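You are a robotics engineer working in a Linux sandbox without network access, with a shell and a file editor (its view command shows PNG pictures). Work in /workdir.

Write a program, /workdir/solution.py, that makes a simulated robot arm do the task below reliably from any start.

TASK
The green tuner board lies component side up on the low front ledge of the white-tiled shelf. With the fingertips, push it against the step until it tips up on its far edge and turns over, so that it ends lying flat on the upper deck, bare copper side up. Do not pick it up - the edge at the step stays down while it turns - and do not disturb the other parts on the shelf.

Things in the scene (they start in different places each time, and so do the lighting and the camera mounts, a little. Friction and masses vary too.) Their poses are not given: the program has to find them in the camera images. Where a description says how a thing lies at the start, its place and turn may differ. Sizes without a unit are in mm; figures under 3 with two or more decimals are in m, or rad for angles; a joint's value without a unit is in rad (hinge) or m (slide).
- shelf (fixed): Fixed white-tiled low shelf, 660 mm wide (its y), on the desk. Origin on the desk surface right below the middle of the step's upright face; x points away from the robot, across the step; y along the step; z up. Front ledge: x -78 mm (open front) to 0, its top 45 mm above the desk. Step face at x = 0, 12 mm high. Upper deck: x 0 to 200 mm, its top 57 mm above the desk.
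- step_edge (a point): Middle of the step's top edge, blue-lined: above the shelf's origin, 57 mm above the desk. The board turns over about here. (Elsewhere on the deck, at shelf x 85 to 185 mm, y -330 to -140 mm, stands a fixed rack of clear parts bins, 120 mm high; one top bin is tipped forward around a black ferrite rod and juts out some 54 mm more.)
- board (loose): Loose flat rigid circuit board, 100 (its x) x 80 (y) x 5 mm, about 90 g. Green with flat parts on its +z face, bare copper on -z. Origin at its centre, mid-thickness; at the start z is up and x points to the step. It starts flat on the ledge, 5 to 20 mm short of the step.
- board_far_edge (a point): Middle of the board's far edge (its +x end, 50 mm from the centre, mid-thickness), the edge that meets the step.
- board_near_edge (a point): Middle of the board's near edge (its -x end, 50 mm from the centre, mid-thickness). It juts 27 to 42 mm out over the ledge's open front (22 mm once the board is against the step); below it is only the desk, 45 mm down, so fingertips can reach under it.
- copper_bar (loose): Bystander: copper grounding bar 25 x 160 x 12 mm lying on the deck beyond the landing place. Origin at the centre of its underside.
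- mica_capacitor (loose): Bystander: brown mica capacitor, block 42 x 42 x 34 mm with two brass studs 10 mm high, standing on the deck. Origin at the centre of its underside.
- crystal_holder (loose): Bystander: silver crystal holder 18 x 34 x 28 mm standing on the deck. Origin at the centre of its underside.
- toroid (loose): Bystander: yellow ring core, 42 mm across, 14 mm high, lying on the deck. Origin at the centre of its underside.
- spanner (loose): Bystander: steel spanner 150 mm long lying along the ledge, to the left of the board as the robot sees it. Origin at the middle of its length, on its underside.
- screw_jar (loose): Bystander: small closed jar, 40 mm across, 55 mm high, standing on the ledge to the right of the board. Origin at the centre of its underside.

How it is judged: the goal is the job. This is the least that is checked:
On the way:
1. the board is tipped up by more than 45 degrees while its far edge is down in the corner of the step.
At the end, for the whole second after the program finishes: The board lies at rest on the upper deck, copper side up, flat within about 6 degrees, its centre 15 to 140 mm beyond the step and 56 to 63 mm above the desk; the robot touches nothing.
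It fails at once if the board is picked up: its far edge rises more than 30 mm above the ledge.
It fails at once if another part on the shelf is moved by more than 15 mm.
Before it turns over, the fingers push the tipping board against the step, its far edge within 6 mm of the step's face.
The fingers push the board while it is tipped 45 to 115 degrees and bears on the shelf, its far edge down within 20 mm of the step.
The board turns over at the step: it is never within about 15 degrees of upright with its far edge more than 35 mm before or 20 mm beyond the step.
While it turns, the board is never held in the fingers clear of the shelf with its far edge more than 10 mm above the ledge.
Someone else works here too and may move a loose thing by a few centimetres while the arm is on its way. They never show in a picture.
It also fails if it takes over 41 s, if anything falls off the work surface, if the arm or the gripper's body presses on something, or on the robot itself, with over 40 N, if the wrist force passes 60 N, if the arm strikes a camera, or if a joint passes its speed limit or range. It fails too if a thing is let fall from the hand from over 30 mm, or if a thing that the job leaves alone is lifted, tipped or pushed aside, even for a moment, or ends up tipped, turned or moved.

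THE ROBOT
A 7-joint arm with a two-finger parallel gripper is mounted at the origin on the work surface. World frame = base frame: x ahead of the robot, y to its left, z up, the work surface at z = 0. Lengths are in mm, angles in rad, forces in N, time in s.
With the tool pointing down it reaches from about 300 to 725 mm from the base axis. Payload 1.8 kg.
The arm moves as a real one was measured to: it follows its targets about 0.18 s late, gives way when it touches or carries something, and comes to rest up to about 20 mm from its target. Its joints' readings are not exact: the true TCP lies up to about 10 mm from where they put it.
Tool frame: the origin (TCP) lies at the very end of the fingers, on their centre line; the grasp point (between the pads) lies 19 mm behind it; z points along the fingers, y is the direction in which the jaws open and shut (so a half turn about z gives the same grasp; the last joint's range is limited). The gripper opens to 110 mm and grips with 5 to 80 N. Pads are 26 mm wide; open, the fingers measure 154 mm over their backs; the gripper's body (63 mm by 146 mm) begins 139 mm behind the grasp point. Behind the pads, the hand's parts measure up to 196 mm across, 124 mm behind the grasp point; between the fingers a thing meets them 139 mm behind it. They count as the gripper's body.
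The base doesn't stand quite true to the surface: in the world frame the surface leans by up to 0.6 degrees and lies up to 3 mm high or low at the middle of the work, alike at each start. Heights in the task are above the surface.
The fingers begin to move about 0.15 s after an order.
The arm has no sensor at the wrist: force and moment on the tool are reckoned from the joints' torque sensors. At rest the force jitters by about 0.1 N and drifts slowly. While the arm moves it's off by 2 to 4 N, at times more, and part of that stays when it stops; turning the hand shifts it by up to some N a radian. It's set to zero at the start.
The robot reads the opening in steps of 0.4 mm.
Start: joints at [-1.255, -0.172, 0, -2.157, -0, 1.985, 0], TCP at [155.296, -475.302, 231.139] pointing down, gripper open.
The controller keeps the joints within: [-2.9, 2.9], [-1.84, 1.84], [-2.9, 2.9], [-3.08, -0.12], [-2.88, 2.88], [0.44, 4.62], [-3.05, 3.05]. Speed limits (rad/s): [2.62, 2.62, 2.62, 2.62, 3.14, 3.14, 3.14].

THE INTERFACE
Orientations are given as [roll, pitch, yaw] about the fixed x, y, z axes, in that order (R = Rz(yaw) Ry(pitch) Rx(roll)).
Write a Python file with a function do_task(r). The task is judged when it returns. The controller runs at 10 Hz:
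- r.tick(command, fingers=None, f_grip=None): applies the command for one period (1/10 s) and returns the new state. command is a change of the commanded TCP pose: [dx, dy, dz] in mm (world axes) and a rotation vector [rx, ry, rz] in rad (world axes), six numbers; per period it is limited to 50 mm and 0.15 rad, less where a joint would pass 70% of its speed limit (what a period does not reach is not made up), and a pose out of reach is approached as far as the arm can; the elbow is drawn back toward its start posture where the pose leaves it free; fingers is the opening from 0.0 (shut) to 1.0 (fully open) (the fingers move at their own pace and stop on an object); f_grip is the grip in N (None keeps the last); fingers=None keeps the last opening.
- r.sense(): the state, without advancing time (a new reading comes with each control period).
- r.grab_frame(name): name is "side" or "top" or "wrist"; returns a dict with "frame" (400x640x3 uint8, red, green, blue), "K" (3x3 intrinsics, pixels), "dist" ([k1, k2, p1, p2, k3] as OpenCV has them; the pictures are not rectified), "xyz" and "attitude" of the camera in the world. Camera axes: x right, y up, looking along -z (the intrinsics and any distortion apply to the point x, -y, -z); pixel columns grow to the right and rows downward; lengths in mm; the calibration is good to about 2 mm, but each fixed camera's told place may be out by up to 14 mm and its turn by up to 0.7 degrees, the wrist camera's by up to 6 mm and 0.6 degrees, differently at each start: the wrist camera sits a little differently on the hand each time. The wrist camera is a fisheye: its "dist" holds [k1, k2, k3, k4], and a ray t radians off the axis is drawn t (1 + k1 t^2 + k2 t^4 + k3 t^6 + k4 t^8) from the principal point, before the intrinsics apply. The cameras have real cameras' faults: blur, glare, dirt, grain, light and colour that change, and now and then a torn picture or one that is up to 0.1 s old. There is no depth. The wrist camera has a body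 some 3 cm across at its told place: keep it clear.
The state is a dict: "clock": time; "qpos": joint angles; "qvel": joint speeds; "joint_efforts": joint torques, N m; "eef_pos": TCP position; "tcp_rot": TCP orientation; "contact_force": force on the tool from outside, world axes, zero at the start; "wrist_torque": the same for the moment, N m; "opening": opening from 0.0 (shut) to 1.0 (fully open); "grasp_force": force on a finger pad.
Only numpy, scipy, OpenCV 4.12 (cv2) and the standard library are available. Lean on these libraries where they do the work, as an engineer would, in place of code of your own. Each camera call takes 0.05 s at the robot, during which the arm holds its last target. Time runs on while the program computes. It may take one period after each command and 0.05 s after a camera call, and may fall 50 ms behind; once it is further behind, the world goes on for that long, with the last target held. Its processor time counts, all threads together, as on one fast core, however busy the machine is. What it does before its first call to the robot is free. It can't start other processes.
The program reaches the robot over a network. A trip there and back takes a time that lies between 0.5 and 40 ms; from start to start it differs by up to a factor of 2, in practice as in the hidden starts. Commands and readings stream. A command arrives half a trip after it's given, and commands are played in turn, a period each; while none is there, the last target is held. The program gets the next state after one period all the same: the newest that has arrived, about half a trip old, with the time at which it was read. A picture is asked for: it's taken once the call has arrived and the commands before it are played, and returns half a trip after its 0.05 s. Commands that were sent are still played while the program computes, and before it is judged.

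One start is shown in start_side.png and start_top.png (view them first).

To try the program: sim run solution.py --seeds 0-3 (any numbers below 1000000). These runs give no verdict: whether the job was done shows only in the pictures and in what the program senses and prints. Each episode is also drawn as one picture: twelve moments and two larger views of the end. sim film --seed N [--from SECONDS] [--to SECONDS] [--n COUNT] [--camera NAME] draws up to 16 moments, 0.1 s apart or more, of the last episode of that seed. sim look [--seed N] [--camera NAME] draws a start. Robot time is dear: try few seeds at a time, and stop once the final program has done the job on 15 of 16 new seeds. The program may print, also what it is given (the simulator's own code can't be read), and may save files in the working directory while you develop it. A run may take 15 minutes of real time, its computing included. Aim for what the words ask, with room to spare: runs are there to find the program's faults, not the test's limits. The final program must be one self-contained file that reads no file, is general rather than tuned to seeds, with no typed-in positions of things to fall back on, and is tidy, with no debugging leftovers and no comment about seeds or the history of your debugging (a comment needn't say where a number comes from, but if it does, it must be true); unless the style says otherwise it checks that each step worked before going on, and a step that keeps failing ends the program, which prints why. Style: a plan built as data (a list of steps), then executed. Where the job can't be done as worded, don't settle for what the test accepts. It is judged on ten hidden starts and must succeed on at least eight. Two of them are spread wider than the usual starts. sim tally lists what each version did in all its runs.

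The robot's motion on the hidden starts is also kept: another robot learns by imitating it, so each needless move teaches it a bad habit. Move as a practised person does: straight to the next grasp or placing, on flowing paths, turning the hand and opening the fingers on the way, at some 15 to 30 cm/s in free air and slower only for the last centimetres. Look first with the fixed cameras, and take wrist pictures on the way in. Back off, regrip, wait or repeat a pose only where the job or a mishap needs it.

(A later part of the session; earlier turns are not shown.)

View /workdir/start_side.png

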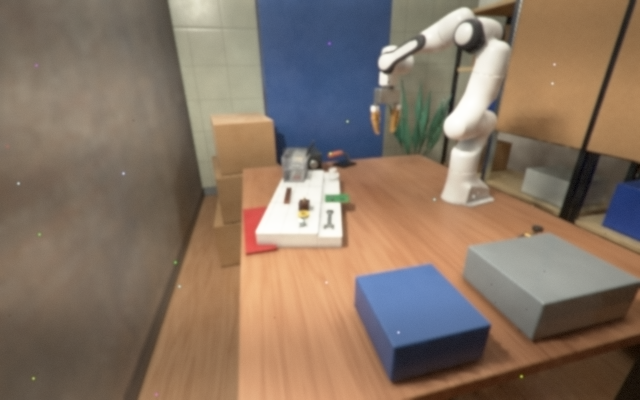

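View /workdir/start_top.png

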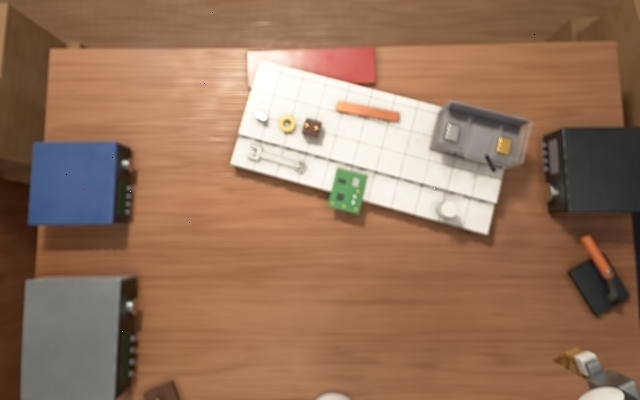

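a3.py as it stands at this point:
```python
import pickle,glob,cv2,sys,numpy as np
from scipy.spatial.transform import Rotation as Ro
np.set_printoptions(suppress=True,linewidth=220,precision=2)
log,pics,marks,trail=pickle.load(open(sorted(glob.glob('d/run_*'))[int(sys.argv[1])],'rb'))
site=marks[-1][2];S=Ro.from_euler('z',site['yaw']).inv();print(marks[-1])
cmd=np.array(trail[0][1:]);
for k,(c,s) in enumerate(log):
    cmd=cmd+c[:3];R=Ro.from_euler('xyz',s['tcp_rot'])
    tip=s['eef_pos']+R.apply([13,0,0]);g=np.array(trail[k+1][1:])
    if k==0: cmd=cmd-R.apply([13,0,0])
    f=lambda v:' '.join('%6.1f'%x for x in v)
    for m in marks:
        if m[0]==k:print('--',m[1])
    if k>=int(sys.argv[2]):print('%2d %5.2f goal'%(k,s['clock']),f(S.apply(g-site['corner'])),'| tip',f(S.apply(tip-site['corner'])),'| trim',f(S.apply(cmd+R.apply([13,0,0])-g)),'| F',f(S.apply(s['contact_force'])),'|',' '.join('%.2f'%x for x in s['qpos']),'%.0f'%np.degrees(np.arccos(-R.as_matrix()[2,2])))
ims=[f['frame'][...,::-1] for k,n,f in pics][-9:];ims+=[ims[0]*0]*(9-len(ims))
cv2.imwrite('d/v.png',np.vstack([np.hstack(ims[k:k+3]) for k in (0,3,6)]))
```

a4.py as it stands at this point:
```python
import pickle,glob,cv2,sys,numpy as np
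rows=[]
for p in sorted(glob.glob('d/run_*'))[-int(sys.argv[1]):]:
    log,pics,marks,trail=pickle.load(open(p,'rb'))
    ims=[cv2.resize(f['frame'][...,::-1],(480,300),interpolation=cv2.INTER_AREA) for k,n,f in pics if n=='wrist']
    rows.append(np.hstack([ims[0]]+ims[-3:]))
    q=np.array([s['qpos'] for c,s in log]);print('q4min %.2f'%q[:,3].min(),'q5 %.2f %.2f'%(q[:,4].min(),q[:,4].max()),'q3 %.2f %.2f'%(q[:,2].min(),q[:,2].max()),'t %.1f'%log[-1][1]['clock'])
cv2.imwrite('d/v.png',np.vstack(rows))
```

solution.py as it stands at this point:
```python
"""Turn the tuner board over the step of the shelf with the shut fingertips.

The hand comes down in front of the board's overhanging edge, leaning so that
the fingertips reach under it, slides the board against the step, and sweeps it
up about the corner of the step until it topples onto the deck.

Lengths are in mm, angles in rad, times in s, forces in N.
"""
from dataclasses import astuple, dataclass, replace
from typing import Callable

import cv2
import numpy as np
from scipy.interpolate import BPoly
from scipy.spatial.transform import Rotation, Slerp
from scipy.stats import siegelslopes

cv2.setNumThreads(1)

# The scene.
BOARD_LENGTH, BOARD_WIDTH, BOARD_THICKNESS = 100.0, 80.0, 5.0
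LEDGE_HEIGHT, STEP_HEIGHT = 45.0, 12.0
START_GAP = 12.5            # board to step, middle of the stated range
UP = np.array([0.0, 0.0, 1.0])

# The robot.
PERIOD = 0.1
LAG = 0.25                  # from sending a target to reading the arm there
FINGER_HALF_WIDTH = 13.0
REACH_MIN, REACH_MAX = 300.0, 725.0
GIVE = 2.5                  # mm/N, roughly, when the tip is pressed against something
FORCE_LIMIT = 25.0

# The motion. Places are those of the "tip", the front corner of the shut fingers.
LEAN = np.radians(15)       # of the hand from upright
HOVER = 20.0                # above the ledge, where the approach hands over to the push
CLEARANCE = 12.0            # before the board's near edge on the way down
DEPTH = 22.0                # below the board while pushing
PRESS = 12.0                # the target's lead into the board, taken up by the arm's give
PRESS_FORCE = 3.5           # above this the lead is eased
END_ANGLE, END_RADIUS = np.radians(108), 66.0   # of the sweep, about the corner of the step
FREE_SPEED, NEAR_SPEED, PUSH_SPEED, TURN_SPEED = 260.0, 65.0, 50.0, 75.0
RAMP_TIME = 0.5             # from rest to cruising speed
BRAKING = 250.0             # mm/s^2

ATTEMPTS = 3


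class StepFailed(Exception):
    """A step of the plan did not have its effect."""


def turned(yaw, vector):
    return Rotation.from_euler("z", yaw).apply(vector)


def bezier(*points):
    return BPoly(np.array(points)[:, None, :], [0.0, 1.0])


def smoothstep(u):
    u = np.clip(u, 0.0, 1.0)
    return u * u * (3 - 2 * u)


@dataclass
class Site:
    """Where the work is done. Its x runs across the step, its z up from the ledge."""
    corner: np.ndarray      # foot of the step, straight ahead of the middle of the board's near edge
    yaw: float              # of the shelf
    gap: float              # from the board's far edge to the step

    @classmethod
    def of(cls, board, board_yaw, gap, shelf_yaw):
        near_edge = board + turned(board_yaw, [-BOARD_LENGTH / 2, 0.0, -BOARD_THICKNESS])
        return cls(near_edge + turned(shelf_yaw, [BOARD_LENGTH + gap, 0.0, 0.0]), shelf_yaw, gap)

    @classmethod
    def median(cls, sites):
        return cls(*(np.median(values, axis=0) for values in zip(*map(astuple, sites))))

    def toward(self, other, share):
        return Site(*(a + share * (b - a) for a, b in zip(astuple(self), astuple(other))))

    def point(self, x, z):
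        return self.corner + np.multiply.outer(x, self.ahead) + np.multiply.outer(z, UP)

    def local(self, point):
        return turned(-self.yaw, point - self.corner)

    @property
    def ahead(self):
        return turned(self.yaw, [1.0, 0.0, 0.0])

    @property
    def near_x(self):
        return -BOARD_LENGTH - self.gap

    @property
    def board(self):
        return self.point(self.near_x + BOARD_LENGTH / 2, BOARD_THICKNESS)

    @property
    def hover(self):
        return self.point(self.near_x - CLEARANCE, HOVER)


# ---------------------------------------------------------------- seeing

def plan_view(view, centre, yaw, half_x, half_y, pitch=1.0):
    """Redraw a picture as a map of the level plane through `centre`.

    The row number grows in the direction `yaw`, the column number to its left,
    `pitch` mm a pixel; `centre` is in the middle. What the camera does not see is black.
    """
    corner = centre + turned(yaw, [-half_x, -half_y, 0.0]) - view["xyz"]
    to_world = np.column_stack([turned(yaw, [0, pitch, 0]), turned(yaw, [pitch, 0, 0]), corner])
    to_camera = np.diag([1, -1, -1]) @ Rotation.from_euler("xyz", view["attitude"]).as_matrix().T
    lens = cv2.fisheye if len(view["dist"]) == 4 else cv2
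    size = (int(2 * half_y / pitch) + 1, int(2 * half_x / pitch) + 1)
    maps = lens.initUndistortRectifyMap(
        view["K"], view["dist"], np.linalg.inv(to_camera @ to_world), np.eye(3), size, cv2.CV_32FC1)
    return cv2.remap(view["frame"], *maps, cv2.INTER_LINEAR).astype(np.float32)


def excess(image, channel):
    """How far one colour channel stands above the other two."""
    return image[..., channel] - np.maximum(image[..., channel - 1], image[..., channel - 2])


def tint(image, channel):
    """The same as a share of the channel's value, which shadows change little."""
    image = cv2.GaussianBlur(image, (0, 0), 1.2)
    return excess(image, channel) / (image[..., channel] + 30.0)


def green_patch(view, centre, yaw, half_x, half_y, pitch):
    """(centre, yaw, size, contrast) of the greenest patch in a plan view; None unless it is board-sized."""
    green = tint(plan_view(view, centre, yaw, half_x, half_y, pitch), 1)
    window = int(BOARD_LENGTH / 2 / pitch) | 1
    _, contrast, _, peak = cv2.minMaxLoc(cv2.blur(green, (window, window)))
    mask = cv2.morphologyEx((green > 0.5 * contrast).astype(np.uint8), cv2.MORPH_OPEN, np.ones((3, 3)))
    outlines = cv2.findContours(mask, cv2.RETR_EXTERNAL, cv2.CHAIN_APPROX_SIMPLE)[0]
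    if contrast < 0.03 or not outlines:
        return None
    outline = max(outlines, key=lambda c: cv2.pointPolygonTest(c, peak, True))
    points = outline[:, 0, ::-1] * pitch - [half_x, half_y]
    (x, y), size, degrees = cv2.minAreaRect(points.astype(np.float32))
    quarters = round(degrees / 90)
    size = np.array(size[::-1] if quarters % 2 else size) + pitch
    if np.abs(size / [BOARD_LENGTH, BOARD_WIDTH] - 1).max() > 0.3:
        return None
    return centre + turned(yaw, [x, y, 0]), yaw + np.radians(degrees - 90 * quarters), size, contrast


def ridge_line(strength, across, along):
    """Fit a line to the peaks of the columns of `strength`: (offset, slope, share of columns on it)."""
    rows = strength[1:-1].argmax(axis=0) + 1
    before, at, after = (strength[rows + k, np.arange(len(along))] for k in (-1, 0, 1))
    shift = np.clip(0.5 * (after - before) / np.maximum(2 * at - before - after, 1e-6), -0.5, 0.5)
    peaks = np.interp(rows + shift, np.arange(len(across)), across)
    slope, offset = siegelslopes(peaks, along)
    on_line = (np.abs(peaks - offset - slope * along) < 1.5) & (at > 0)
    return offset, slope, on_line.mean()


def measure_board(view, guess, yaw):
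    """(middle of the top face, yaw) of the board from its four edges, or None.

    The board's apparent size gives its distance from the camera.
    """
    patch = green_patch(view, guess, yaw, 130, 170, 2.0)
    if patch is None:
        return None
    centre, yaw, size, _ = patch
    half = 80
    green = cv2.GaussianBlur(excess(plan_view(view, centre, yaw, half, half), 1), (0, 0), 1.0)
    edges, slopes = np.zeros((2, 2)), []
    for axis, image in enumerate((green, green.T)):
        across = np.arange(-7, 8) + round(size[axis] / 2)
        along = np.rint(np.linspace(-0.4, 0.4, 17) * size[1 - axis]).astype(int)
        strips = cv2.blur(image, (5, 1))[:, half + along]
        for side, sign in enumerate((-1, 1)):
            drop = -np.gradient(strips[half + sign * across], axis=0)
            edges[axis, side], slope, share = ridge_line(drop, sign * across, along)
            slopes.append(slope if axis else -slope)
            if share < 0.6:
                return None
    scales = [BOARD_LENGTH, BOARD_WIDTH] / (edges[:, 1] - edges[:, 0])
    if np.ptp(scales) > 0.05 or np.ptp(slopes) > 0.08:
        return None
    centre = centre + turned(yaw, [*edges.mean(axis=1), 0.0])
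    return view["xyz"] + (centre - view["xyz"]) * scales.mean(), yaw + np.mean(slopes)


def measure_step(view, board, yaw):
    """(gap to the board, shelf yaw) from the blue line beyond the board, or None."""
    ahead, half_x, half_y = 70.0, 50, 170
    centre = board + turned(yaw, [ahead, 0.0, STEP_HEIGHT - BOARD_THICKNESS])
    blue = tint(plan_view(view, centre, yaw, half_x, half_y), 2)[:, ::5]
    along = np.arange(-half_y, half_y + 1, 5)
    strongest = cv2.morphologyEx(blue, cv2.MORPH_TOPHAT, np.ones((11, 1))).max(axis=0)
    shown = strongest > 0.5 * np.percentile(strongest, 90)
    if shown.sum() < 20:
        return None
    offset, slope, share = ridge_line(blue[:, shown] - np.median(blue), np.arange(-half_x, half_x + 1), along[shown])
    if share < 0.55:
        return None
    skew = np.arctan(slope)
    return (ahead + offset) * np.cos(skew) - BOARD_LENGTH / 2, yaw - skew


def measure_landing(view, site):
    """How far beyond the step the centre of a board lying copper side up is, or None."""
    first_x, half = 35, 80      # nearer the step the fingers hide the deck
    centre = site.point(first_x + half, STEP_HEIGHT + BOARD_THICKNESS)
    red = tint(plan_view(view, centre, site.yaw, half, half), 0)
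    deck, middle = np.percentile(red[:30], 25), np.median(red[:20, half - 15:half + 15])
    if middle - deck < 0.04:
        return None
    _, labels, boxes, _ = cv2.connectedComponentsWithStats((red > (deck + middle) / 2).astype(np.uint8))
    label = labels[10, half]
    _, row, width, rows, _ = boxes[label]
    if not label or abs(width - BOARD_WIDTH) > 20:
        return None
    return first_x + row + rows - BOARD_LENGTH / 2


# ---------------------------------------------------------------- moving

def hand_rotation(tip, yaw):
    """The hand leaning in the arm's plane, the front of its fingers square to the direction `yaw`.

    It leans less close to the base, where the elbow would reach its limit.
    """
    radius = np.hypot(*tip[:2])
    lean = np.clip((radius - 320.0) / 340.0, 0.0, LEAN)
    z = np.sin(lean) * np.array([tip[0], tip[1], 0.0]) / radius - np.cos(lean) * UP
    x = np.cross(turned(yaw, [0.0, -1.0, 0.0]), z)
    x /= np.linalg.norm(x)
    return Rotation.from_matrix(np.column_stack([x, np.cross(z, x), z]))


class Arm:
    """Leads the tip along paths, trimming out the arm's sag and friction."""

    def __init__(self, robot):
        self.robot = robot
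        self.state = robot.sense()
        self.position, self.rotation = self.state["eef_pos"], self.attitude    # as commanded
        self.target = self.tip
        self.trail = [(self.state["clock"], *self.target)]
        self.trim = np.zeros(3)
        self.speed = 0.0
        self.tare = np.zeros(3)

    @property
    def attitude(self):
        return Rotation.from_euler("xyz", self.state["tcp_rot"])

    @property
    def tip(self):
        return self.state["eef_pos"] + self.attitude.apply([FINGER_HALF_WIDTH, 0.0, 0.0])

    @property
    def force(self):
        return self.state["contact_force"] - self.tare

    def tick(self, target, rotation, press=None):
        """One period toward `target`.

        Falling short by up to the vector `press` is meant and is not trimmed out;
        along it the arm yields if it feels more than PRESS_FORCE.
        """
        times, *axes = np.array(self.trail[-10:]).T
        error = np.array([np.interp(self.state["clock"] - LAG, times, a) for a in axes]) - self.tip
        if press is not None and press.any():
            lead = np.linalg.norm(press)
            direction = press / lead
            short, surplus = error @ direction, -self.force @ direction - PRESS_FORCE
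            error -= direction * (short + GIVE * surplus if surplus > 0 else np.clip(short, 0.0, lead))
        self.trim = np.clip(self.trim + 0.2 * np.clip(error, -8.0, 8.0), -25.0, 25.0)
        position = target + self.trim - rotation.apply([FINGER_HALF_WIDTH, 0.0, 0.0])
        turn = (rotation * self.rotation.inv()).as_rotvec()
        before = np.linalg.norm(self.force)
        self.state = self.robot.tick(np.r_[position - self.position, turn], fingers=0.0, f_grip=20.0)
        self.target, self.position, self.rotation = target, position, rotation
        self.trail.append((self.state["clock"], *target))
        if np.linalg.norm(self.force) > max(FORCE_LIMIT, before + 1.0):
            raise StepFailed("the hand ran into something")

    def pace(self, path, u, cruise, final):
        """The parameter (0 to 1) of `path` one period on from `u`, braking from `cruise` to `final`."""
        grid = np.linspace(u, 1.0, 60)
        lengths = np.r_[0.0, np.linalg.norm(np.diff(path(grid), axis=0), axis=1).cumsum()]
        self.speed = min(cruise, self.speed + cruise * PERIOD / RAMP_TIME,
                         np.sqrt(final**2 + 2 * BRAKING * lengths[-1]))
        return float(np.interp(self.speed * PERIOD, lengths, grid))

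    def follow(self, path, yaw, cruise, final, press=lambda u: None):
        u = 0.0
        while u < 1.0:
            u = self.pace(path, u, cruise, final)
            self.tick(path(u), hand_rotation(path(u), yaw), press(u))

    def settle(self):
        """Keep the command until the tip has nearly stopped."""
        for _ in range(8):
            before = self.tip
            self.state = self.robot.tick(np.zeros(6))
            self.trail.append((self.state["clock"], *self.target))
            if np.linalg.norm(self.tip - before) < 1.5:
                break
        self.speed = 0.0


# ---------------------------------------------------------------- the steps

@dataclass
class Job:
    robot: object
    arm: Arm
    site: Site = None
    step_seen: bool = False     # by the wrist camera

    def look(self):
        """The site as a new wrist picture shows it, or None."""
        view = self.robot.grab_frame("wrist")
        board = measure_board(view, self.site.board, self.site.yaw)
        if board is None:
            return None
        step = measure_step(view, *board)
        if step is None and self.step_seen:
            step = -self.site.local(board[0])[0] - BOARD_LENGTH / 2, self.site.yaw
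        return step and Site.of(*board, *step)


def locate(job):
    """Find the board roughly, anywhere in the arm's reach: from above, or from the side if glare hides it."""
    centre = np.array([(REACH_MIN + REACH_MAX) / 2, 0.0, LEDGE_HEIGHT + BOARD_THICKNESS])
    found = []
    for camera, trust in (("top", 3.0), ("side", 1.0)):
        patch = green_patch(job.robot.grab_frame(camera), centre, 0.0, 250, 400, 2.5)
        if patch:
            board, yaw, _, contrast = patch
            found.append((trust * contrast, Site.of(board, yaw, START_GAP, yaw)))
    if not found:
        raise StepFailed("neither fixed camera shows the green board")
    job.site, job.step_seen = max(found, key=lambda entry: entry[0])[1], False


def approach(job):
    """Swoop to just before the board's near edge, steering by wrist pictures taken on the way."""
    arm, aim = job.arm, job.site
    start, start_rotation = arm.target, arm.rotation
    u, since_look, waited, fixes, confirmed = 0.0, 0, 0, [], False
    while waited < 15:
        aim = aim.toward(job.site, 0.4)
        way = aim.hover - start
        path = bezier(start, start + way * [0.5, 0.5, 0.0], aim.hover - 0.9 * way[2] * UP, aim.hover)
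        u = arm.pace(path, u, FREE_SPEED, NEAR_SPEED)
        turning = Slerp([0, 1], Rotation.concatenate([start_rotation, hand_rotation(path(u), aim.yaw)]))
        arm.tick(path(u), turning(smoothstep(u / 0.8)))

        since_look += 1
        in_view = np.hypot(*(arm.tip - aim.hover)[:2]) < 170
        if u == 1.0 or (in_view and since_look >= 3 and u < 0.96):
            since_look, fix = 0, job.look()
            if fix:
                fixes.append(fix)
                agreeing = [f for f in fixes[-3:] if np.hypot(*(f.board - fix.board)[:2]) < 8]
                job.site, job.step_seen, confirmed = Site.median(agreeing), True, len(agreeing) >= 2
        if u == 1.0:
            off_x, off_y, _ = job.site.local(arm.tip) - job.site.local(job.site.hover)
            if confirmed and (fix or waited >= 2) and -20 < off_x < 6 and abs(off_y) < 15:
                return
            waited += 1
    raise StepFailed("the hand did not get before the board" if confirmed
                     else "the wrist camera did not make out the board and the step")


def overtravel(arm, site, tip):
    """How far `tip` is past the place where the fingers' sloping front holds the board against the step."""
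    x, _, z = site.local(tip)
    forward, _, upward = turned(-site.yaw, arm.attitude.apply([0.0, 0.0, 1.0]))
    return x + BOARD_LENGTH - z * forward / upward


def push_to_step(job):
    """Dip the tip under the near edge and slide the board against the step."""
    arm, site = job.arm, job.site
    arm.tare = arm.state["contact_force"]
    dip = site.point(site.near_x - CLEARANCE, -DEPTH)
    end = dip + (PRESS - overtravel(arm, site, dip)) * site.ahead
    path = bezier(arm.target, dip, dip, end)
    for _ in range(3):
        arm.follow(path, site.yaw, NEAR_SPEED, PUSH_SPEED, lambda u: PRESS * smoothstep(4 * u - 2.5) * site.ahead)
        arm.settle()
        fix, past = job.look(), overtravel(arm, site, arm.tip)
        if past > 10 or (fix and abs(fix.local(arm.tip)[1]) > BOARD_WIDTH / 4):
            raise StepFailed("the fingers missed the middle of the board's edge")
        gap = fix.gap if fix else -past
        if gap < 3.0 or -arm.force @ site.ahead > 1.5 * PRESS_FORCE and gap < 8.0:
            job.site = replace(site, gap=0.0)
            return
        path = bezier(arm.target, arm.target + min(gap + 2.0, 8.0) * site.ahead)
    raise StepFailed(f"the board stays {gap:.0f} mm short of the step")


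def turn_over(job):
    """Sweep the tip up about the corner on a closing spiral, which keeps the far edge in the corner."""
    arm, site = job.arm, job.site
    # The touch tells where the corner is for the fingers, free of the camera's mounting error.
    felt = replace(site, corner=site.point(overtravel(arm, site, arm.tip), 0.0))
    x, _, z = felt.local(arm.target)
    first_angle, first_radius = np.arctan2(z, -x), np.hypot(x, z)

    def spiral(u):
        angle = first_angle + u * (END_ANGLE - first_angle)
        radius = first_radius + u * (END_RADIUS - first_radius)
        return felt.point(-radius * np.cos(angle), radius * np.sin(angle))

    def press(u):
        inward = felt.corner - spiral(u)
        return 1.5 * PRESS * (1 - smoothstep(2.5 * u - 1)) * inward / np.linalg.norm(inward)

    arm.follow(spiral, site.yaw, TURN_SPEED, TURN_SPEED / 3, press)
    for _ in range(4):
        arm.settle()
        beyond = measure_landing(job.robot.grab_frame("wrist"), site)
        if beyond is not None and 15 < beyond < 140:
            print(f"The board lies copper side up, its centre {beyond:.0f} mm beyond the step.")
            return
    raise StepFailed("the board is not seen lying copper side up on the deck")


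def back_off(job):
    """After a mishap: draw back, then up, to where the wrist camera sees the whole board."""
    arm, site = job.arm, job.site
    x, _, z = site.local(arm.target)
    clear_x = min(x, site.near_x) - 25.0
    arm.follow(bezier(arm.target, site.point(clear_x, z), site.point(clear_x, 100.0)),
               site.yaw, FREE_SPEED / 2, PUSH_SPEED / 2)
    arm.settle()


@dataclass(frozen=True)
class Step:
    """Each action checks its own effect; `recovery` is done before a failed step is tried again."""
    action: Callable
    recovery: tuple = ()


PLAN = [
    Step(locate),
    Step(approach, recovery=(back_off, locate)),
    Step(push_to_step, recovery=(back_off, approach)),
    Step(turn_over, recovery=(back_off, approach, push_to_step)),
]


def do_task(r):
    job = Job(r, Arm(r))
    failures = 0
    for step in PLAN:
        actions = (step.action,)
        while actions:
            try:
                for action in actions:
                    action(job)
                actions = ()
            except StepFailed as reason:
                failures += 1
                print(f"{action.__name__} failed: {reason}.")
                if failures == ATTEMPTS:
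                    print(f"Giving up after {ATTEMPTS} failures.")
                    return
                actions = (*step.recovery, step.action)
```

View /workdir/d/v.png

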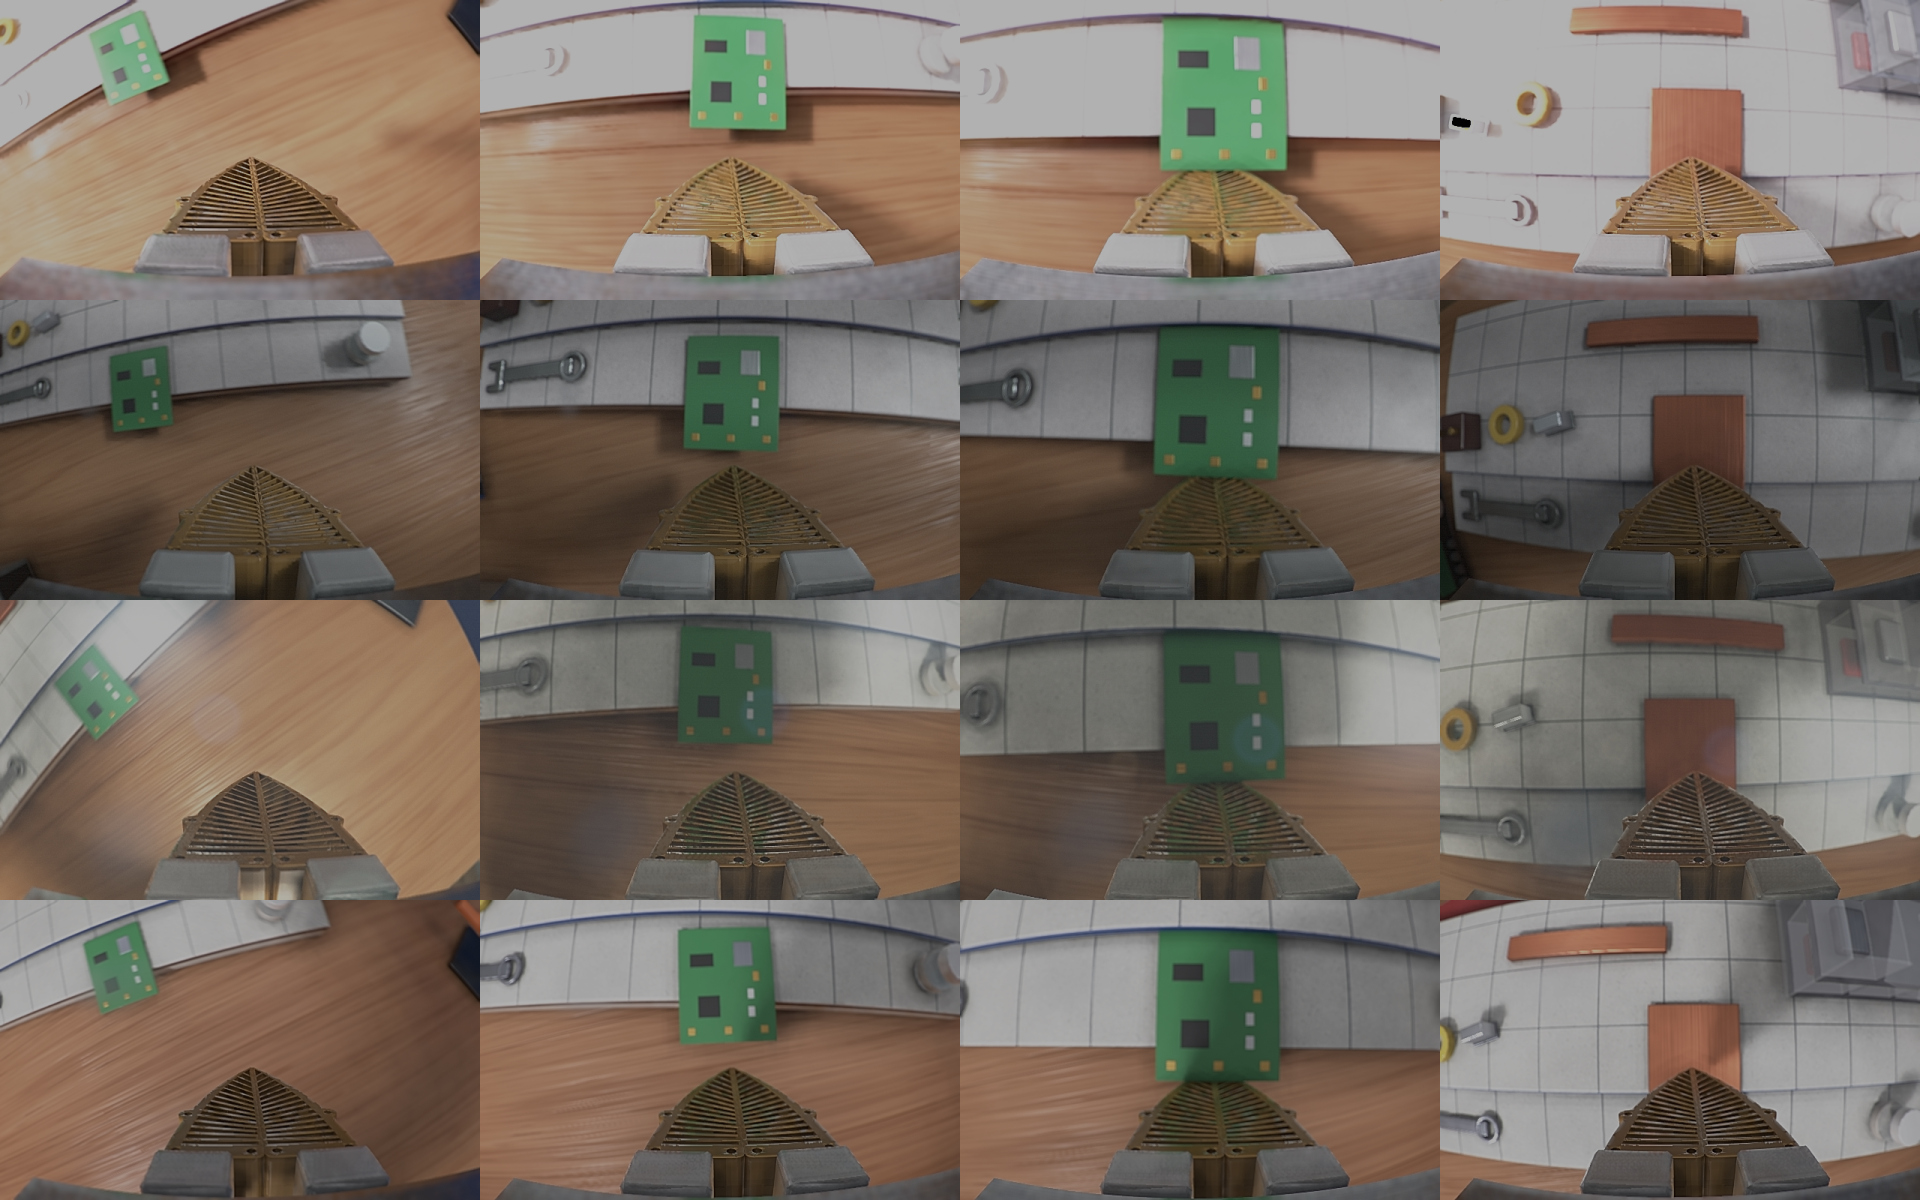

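```bash
cd /workdir; python3 - <<'E'
s=open('solution.py').read()
def rep(a,b):
    global s
    assert s.count(a)==1,(s.count(a),a); s=s.replace(a,b)
def between(a,b,new):
    global s
    i,j=s.index(a),s.index(b); s=s[:i]+new+s[j:]
rep("DEPTH = 22.0                # below the board while pushing","DEPTH = 20.0                # below the board while pushing")
rep("FREE_SPEED, NEAR_SPEED, PUSH_SPEED, TURN_SPEED = 260.0, 65.0, 50.0, 75.0\nRAMP_TIME = 0.5             # from rest to cruising speed\n",
    "FREE_SPEED, PUSH_SPEED, TURN_SPEED, STOP_SPEED = 260.0, 55.0, 75.0, 25.0\nRAMP_TIME = 0.4             # from rest to cruising speed\n")
rep("u = arm.pace(path, u, FREE_SPEED, NEAR_SPEED)","u = arm.pace(path, u, FREE_SPEED, PUSH_SPEED)")
rep('''"""Keep the command until the tip has nearly stopped."""''','''"""Keep the command until the tip has nearly stopped advancing."""''')
rep("if np.linalg.norm(self.tip - before) < 1.5:","if np.hypot(*(self.tip - before)[:2]) < 2.0:")
rep("TURN_SPEED, TURN_SPEED / 3, press","TURN_SPEED, STOP_SPEED, press")
rep("FREE_SPEED / 2, PUSH_SPEED / 2)","FREE_SPEED / 2, STOP_SPEED)")
between("        arm.follow(path, site.yaw, NEAR_SPEED","        path = bezier(arm.target, arm.target +",'''        arm.follow(path, site.yaw, PUSH_SPEED, STOP_SPEED, lambda u: PRESS * smoothstep(4 * u - 2.5) * site.ahead)
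        arm.settle()
        fix, past = job.look(), overtravel(arm, site, arm.tip)
        if fix and abs(fix.local(arm.tip)[1]) > BOARD_WIDTH / 4:
            raise StepFailed("the fingers are off the middle of the board's edge")
        gap = fix.gap if fix else abs(past)
        resisted = -arm.force @ site.ahead > PRESS_FORCE
        if gap < (8.0 if resisted and not fix else 3.0):
            job.site = replace(site, gap=0.0)
            return
        if past > 10:
            raise StepFailed("the fingers missed the board's edge")
''')
open('solution.py','w').write(s)
E
# fault injections (development only)
cat > f1.py <<'E'

_g=_R.grab_frame
def _gf(s,n):
    f=dict(_g(s,n))
    if n!='wrist' or sum(p[1]=='wrist' for p in s.pics)<=3: f['xyz']=f['xyz']+[5,-35,0]
    return f
_R.grab_frame=_gf
E
cat > f2.py <<'E'

_push=push_to_step; _turn=turn_over; _n=[0,0]
def push_bad(job):
    global DEPTH
    _n[0]+=1; DEPTH=-16. if _n[0]==1 else 20.
    _push(job)
def turn_bad(job):
    _n[1]+=1
    if _n[1]>1: return _turn(job)
    a=job.arm; s=job.site
    a.follow(bezier(a.target,s.point(-92,-10),s.point(-125,0),s.point(-110,30)),s.yaw,60,30)
    a.follow(bezier(a.target,s.point(-60,75),s.point(20,63)),s.yaw,75,25); a.settle()
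    print('landing',measure_landing(job.robot.grab_frame('wrist'),s))
    raise StepFailed('injected slip')
PLAN[2]=Step(push_bad,PLAN[2].recovery); PLAN[3]=Step(turn_bad,PLAN[3].recovery)
E
cat solution.py wrap.py f1.py > dev.py; sim run dev.py --seeds 13; python3 a3.py -1 26 | cut -c1-110 | head -32; cat solution.py wrap.py f2.py > dev.py; sim run dev.py --seeds 30; python3 a4.py 2
```

View /workdir/d/v.png

```text
seed 13: ran (20.77 s)
  peaks (forces smoothed over 0.04 s; joint_speed as a share of its limit): {'wrist_N': 8.29, 'joint_speed': 0.22}
  printed:
    coarse [573. 119.  50.] -0.22
    2.75 tip [-171.5 -143.   144.6] (array([570. , 103.8,  60.2]), -0.155, 16.7)
    3.13 tip [-159.9  -57.4   98.7] (array([569.3, 106.6,  59.8]), -0.157, 16.8)
    3.72 tip [-130.8   -6.6   38.3] (array([568.2, 109.3,  58.2]), -0.159, 16.7)
    5.50 tip [-87.9   2.3 -22.3] None
    5.98 tip [-87.    2.4 -23.1] None
    turn_over failed: the board is not seen lying copper side up on the deck.
    11.60 tip [-126.9   -3.3  102.1] None
    12.08 tip [-123.8   -0.6   44.3] None
    12.27 tip [-122.2    0.4   21.4] None
    12.45 tip [-122.5   -0.4   12.8] None
    12.63 tip [-121.1   -0.6   13.7] None
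    12.82 tip [-118.8   -0.5   15.5] None
    13.00 tip [-116.5   -0.3   17.3] None
    13.18 tip [-114.5   -0.2   18.8] None
    13.37 tip [-1.131e+02 -1.000e-01  1.990e+01] None
    13.55 tip [-1.123e+02 -1.000e-01  2.050e+01] None
    13.73 tip [-1.12e+02 -1.00e-01  2.07e+01] None
    13.92 tip [-1.119e+02 -1.000e-01  2.080e+01] None
    14.10 tip [-111.9   -0.    20.8] None
    14.28 tip [-111.9    0.    20.8] None
    14.47 tip [-111.9    0.    20.8] None
    14.65 tip [-112.     0.    20.8] None
    approach failed: the wrist camera did not make out the board and the step.
    16.13 tip [-132.8   -2.2  104.2] None
    16.52 tip [-124.9   -2.4   64.4] None
    16.80 tip [-121.3   -0.6   25.5] None
    16.98 tip [-120.4   -0.6   14.8] None
    17.17 tip [-119.9   -1.    14. ] None
    17.35 tip [-118.    -0.7   15.5] None
    17.53 tip [-115.8   -0.2   17.2] None
    17.72 tip [-1.14e+02  1.00e-01  1.87e+01] None
    17.90 tip [-112.8    0.3   19.7] None
    18.08 tip [-112.1    0.4   20.3] None
    18.27 tip [-111.8    0.3   20.5] None
    18.45 tip [-111.7    0.2   20.5] None
    18.63 tip [-111.7    0.2   20.5] None
    18.82 tip [-1.117e+02  1.000e-01  2.050e+01] None
    19.00 tip [-111.7    0.    20.5] None
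    19.18 tip [-111.7    0.    20.5] None
    19.37 tip [-111.7   -0.    20.5] None
    approach failed: the wrist camera did not make out the board and the step.
    Giving up after 3 failures.
seed 13 drawn, picture: /workdir/pics/film_17_13.png
1 run
(55, 'turn_over', {'corner': array([635.31,  96.2 ,  54.8 ]), 'yaw': np.float64(-0.15663061850443039), 'gap': 
-- approach
26  2.93 goal -148.2  -46.4   99.3 | tip -169.3  -85.7  116.2 | trim    0.6   -5.1   -2.9 | F    1.8    0.2   
27  3.03 goal -141.3  -32.1   87.4 | tip -165.7  -72.6  106.5 | trim    2.0   -3.3   -3.1 | F    0.2   -1.3   
28  3.13 goal -135.8  -20.1   74.1 | tip -158.8  -60.3   99.1 | trim    3.3   -1.2   -2.7 | F    1.2   -1.9   
29  3.32 goal -132.0  -10.7   60.1 | tip -146.1  -36.1   81.6 | trim    4.7    1.2   -2.1 | F    1.8   -0.5   
30  3.42 goal -129.7   -4.9   46.4 | tip -142.2  -27.0   71.6 | trim    6.0    3.0   -1.9 | F    1.7   -0.3   
31  3.52 goal -128.5   -2.0   34.2 | tip -137.1  -20.2   62.0 | trim    7.4    4.8   -1.9 | F    1.6   -1.8   
32  3.62 goal -128.2   -1.2   24.3 | tip -132.9  -13.6   50.9 | trim    8.2    6.3   -1.5 | F    2.0   -1.4   
33  3.72 goal -128.2   -1.2   20.0 | tip -130.3   -8.0   38.5 | trim    8.6    7.5   -1.1 | F    1.3   -0.5   
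-- push_to_step
34  3.90 goal -128.2   -1.0   14.5 | tip -129.3   -0.6   19.4 | trim    8.8    8.4   -0.8 | F    0.8   -0.1   
35  4.00 goal -128.3   -0.9    9.0 | tip -129.0    1.5   14.7 | trim    9.1    8.3   -0.2 | F    1.9   -1.2   
36  4.10 goal -128.2   -0.7    3.5 | tip -127.9    2.2   12.3 | trim    9.2    7.8    0.7 | F    1.1   -1.3   
37  4.20 goal -127.9   -0.5   -2.0 | tip -126.9    2.3    9.9 | trim    9.2    7.1    1.4 | F    0.4   -0.8   
38  4.30 goal -127.0   -0.4   -7.4 | tip -126.1    2.2    6.7 | trim    8.9    6.5    1.8 | F    1.8   -1.3   
39  4.40 goal -125.0   -0.2  -12.5 | tip -125.2    1.8    2.6 | trim    8.5    5.9    1.8 | F    2.5   -0.7   
40  4.50 goal -121.1   -0.1  -16.3 | tip -124.4    1.3   -2.1 | trim    7.9    5.4    1.4 | F    1.0   -0.6   
41  4.60 goal -116.0   -0.1  -18.3 | tip -123.6    0.4   -7.3 | trim    7.3    5.0    0.9 | F    0.8    0.1   
42  4.70 goal -110.6   -0.0  -19.2 | tip -122.2   -0.6  -12.2 | trim    6.8    4.9    0.4 | F    0.1   -0.8   
43  4.80 goal -105.2   -0.0  -19.7 | tip -119.5   -1.4  -15.8 | trim    6.6    5.0   -0.1 | F    0.6   -1.1   
44  4.90 goal  -99.7   -0.0  -19.9 | tip -115.0   -1.7  -17.8 | trim    6.6    5.3   -0.4 | F    1.1   -0.7   
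45  5.00 goal  -94.2   -0.0  -20.0 | tip -109.3   -1.5  -18.6 | trim    6.6    5.6   -0.6 | F    0.8   -0.7   
46  5.10 goal  -88.7   -0.0  -20.0 | tip -103.0   -0.8  -18.7 | trim    6.6    5.9   -0.7 | F    1.3   -1.5   
47  5.20 goal  -83.2   -0.0  -20.0 | tip  -96.8    0.2  -18.7 | trim    6.6    6.1   -0.9 | F    0.8   -1.0   
48  5.30 goal  -83.0    0.0  -20.0 | tip  -90.7    1.2  -18.8 | trim    6.6    6.0   -1.1 | F    0.3   -1.0   
49  5.40 goal  -83.0    0.0  -20.0 | tip  -87.2    1.7  -20.1 | trim    6.6    6.0   -1.1 | F   -4.4   -1.4   
50  5.50 goal  -83.0    0.0  -20.0 | tip  -87.9    2.3  -22.3 | trim    6.6    6.0   -1.2 | F   -0.3   -1.2   
51  5.68 goal  -81.7    0.0  -20.0 | tip  -87.7    2.5  -23.1 | trim    7.6    5.6   -0.7 | F   -1.2   -1.7   
52  5.78 goal  -78.9    0.0  -20.0 | tip  -87.5    2.4  -23.1 | trim    8.5    5.1   -0.1 | F   -1.8   -0.9   
53  5.88 goal  -75.0    0.0  -20.0 | tip  -87.2    2.4  -23.1 | trim    8.5    4.6    0.5 | F   -3.7   -0.9   
54  5.98 goal  -75.0    0.0  -20.0 | tip  -87.0    2.4  -23.1 | trim    8.5    4.6    0.5 | F   -6.5   -0.5   
seed 30: ran (21.26 s)
  peaks (forces smoothed over 0.04 s; joint_speed as a share of its limit): {'wrist_N': 7.16, 'joint_speed': 0.36}
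  printed:
    coarse [444. 112.  50.] 0.0
    2.45 tip [-182.3 -135.7  148.2] (array([464.6, 115.7,  52. ]), 0.034, 10.0)
    2.84 tip [-166.   -69.7  119. ] (array([463.1, 119. ,  55.2]), 0.032, 10.1)
    3.23 tip [-134.   -22.4   72.1] (array([461.4, 122. ,  53.1]), 0.028, 9.5)
    3.61 tip [-125.4   -7.3   29.9] (array([460.7, 122.8,  51.9]), 0.028, 9.4)
    4.69 tip [-97.    5.7  15.9] None
    5.47 tip [-86.4  -0.7  16.4] None
    push_bad failed: the fingers missed the board's edge.
    7.17 tip [-133.8   -2.3  103.9] (array([461.3, 121.8,  52.9]), 0.027, 9.6)
    7.65 tip [-126.3   -6.4   48.3] (array([461. , 122.8,  51.9]), 0.027, 9.3)
    9.33 tip [-90.9   0.9 -23.1] (array([471.5, 121.9,  50.9]), 0.028, -1.7)
    landing None
    turn_bad failed: injected slip.
    15.10 tip [-128.5   -4.6  104. ] (array([472.9, 121. ,  52.7]), 0.026, -1.2)
    15.58 tip [-119.7   -2.9   46.2] (array([472. , 121.6,  52.1]), 0.027, -1.6)
    16.98 tip [-92.1   2.8 -21.1] (array([471.5, 122.2,  51. ]), 0.028, -1.6)
    The board lies copper side up, its centre 29 mm beyond the step.
seed 30 drawn, picture: /workdir/pics/film_18_30.png
1 run
q4min -2.73 q5 -0.08 0.27 q3 0.00 0.44 t 19.4
q4min -2.96 q5 -0.00 0.47 q3 0.00 0.51 t 19.9
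```

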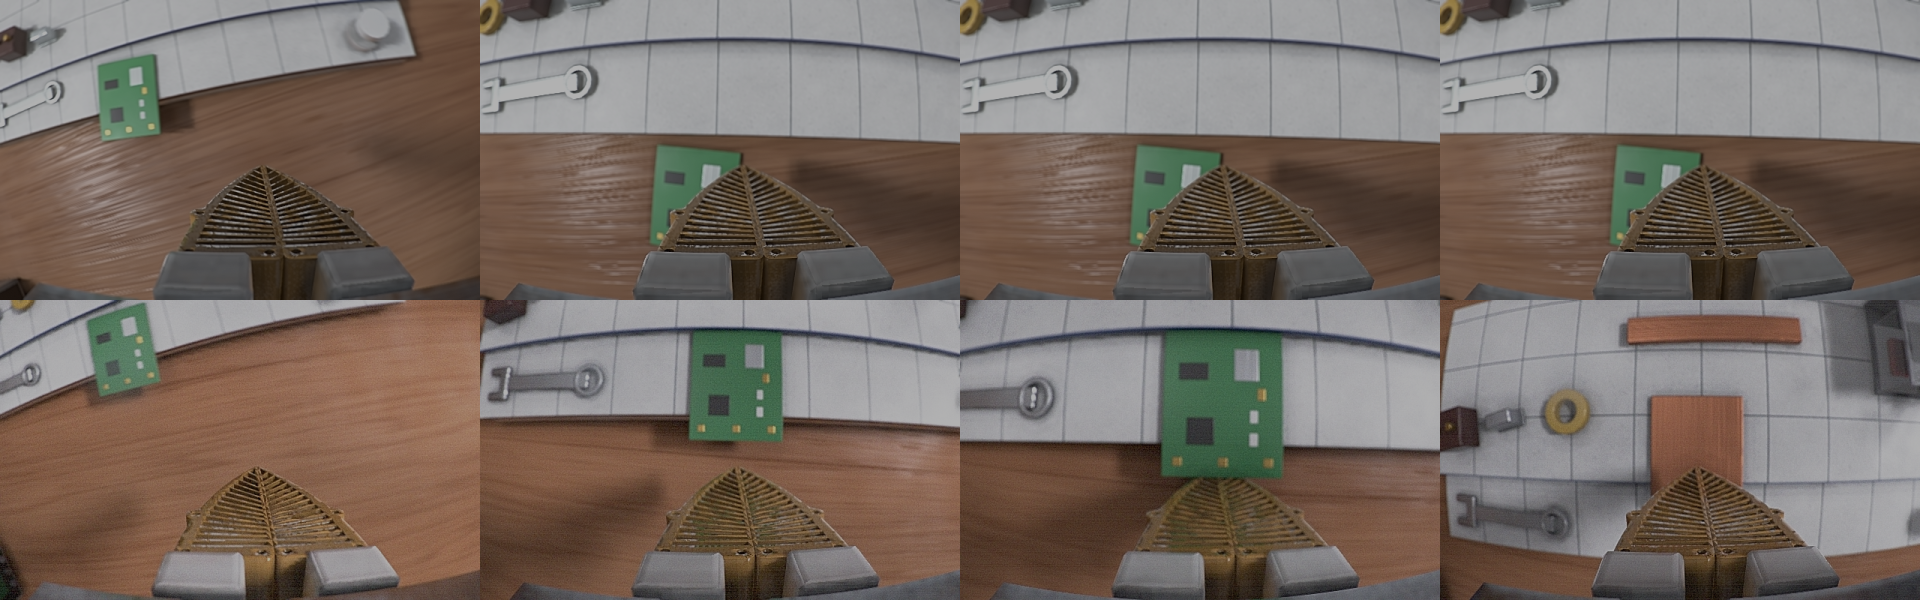

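```bash
cd /workdir; cat > t4.py <<'E'
from solution import *
import pickle,glob
log,pics,marks,trail=pickle.load(open(sorted(glob.glob('d/run_*'))[-2],'rb'))
w=[f for k,n,f in pics if n=='wrist'];m=marks[2][2];site=Site(m['corner'],m['yaw'],16.)
for f in w[2:5]: print(green_patch(f,site.board,site.yaw,130,170,2.),measure_board(f,site.board,site.yaw))
cv2.imwrite('d/v.png',np.hstack([f['frame'][...,::-1] for f in w[2:5]]))
E
python3 t4.py
```

View /workdir/d/v.png

```text
(array([562.34597116, 139.80746836,  59.80418166]), np.float64(-0.23056955774495433), array([100.76644897,  81.48593903]), 0.20544929802417755) (array([562.44793841, 140.62415684,  58.20313762]), np.float64(-0.23448547301110406))
None None
None None
```

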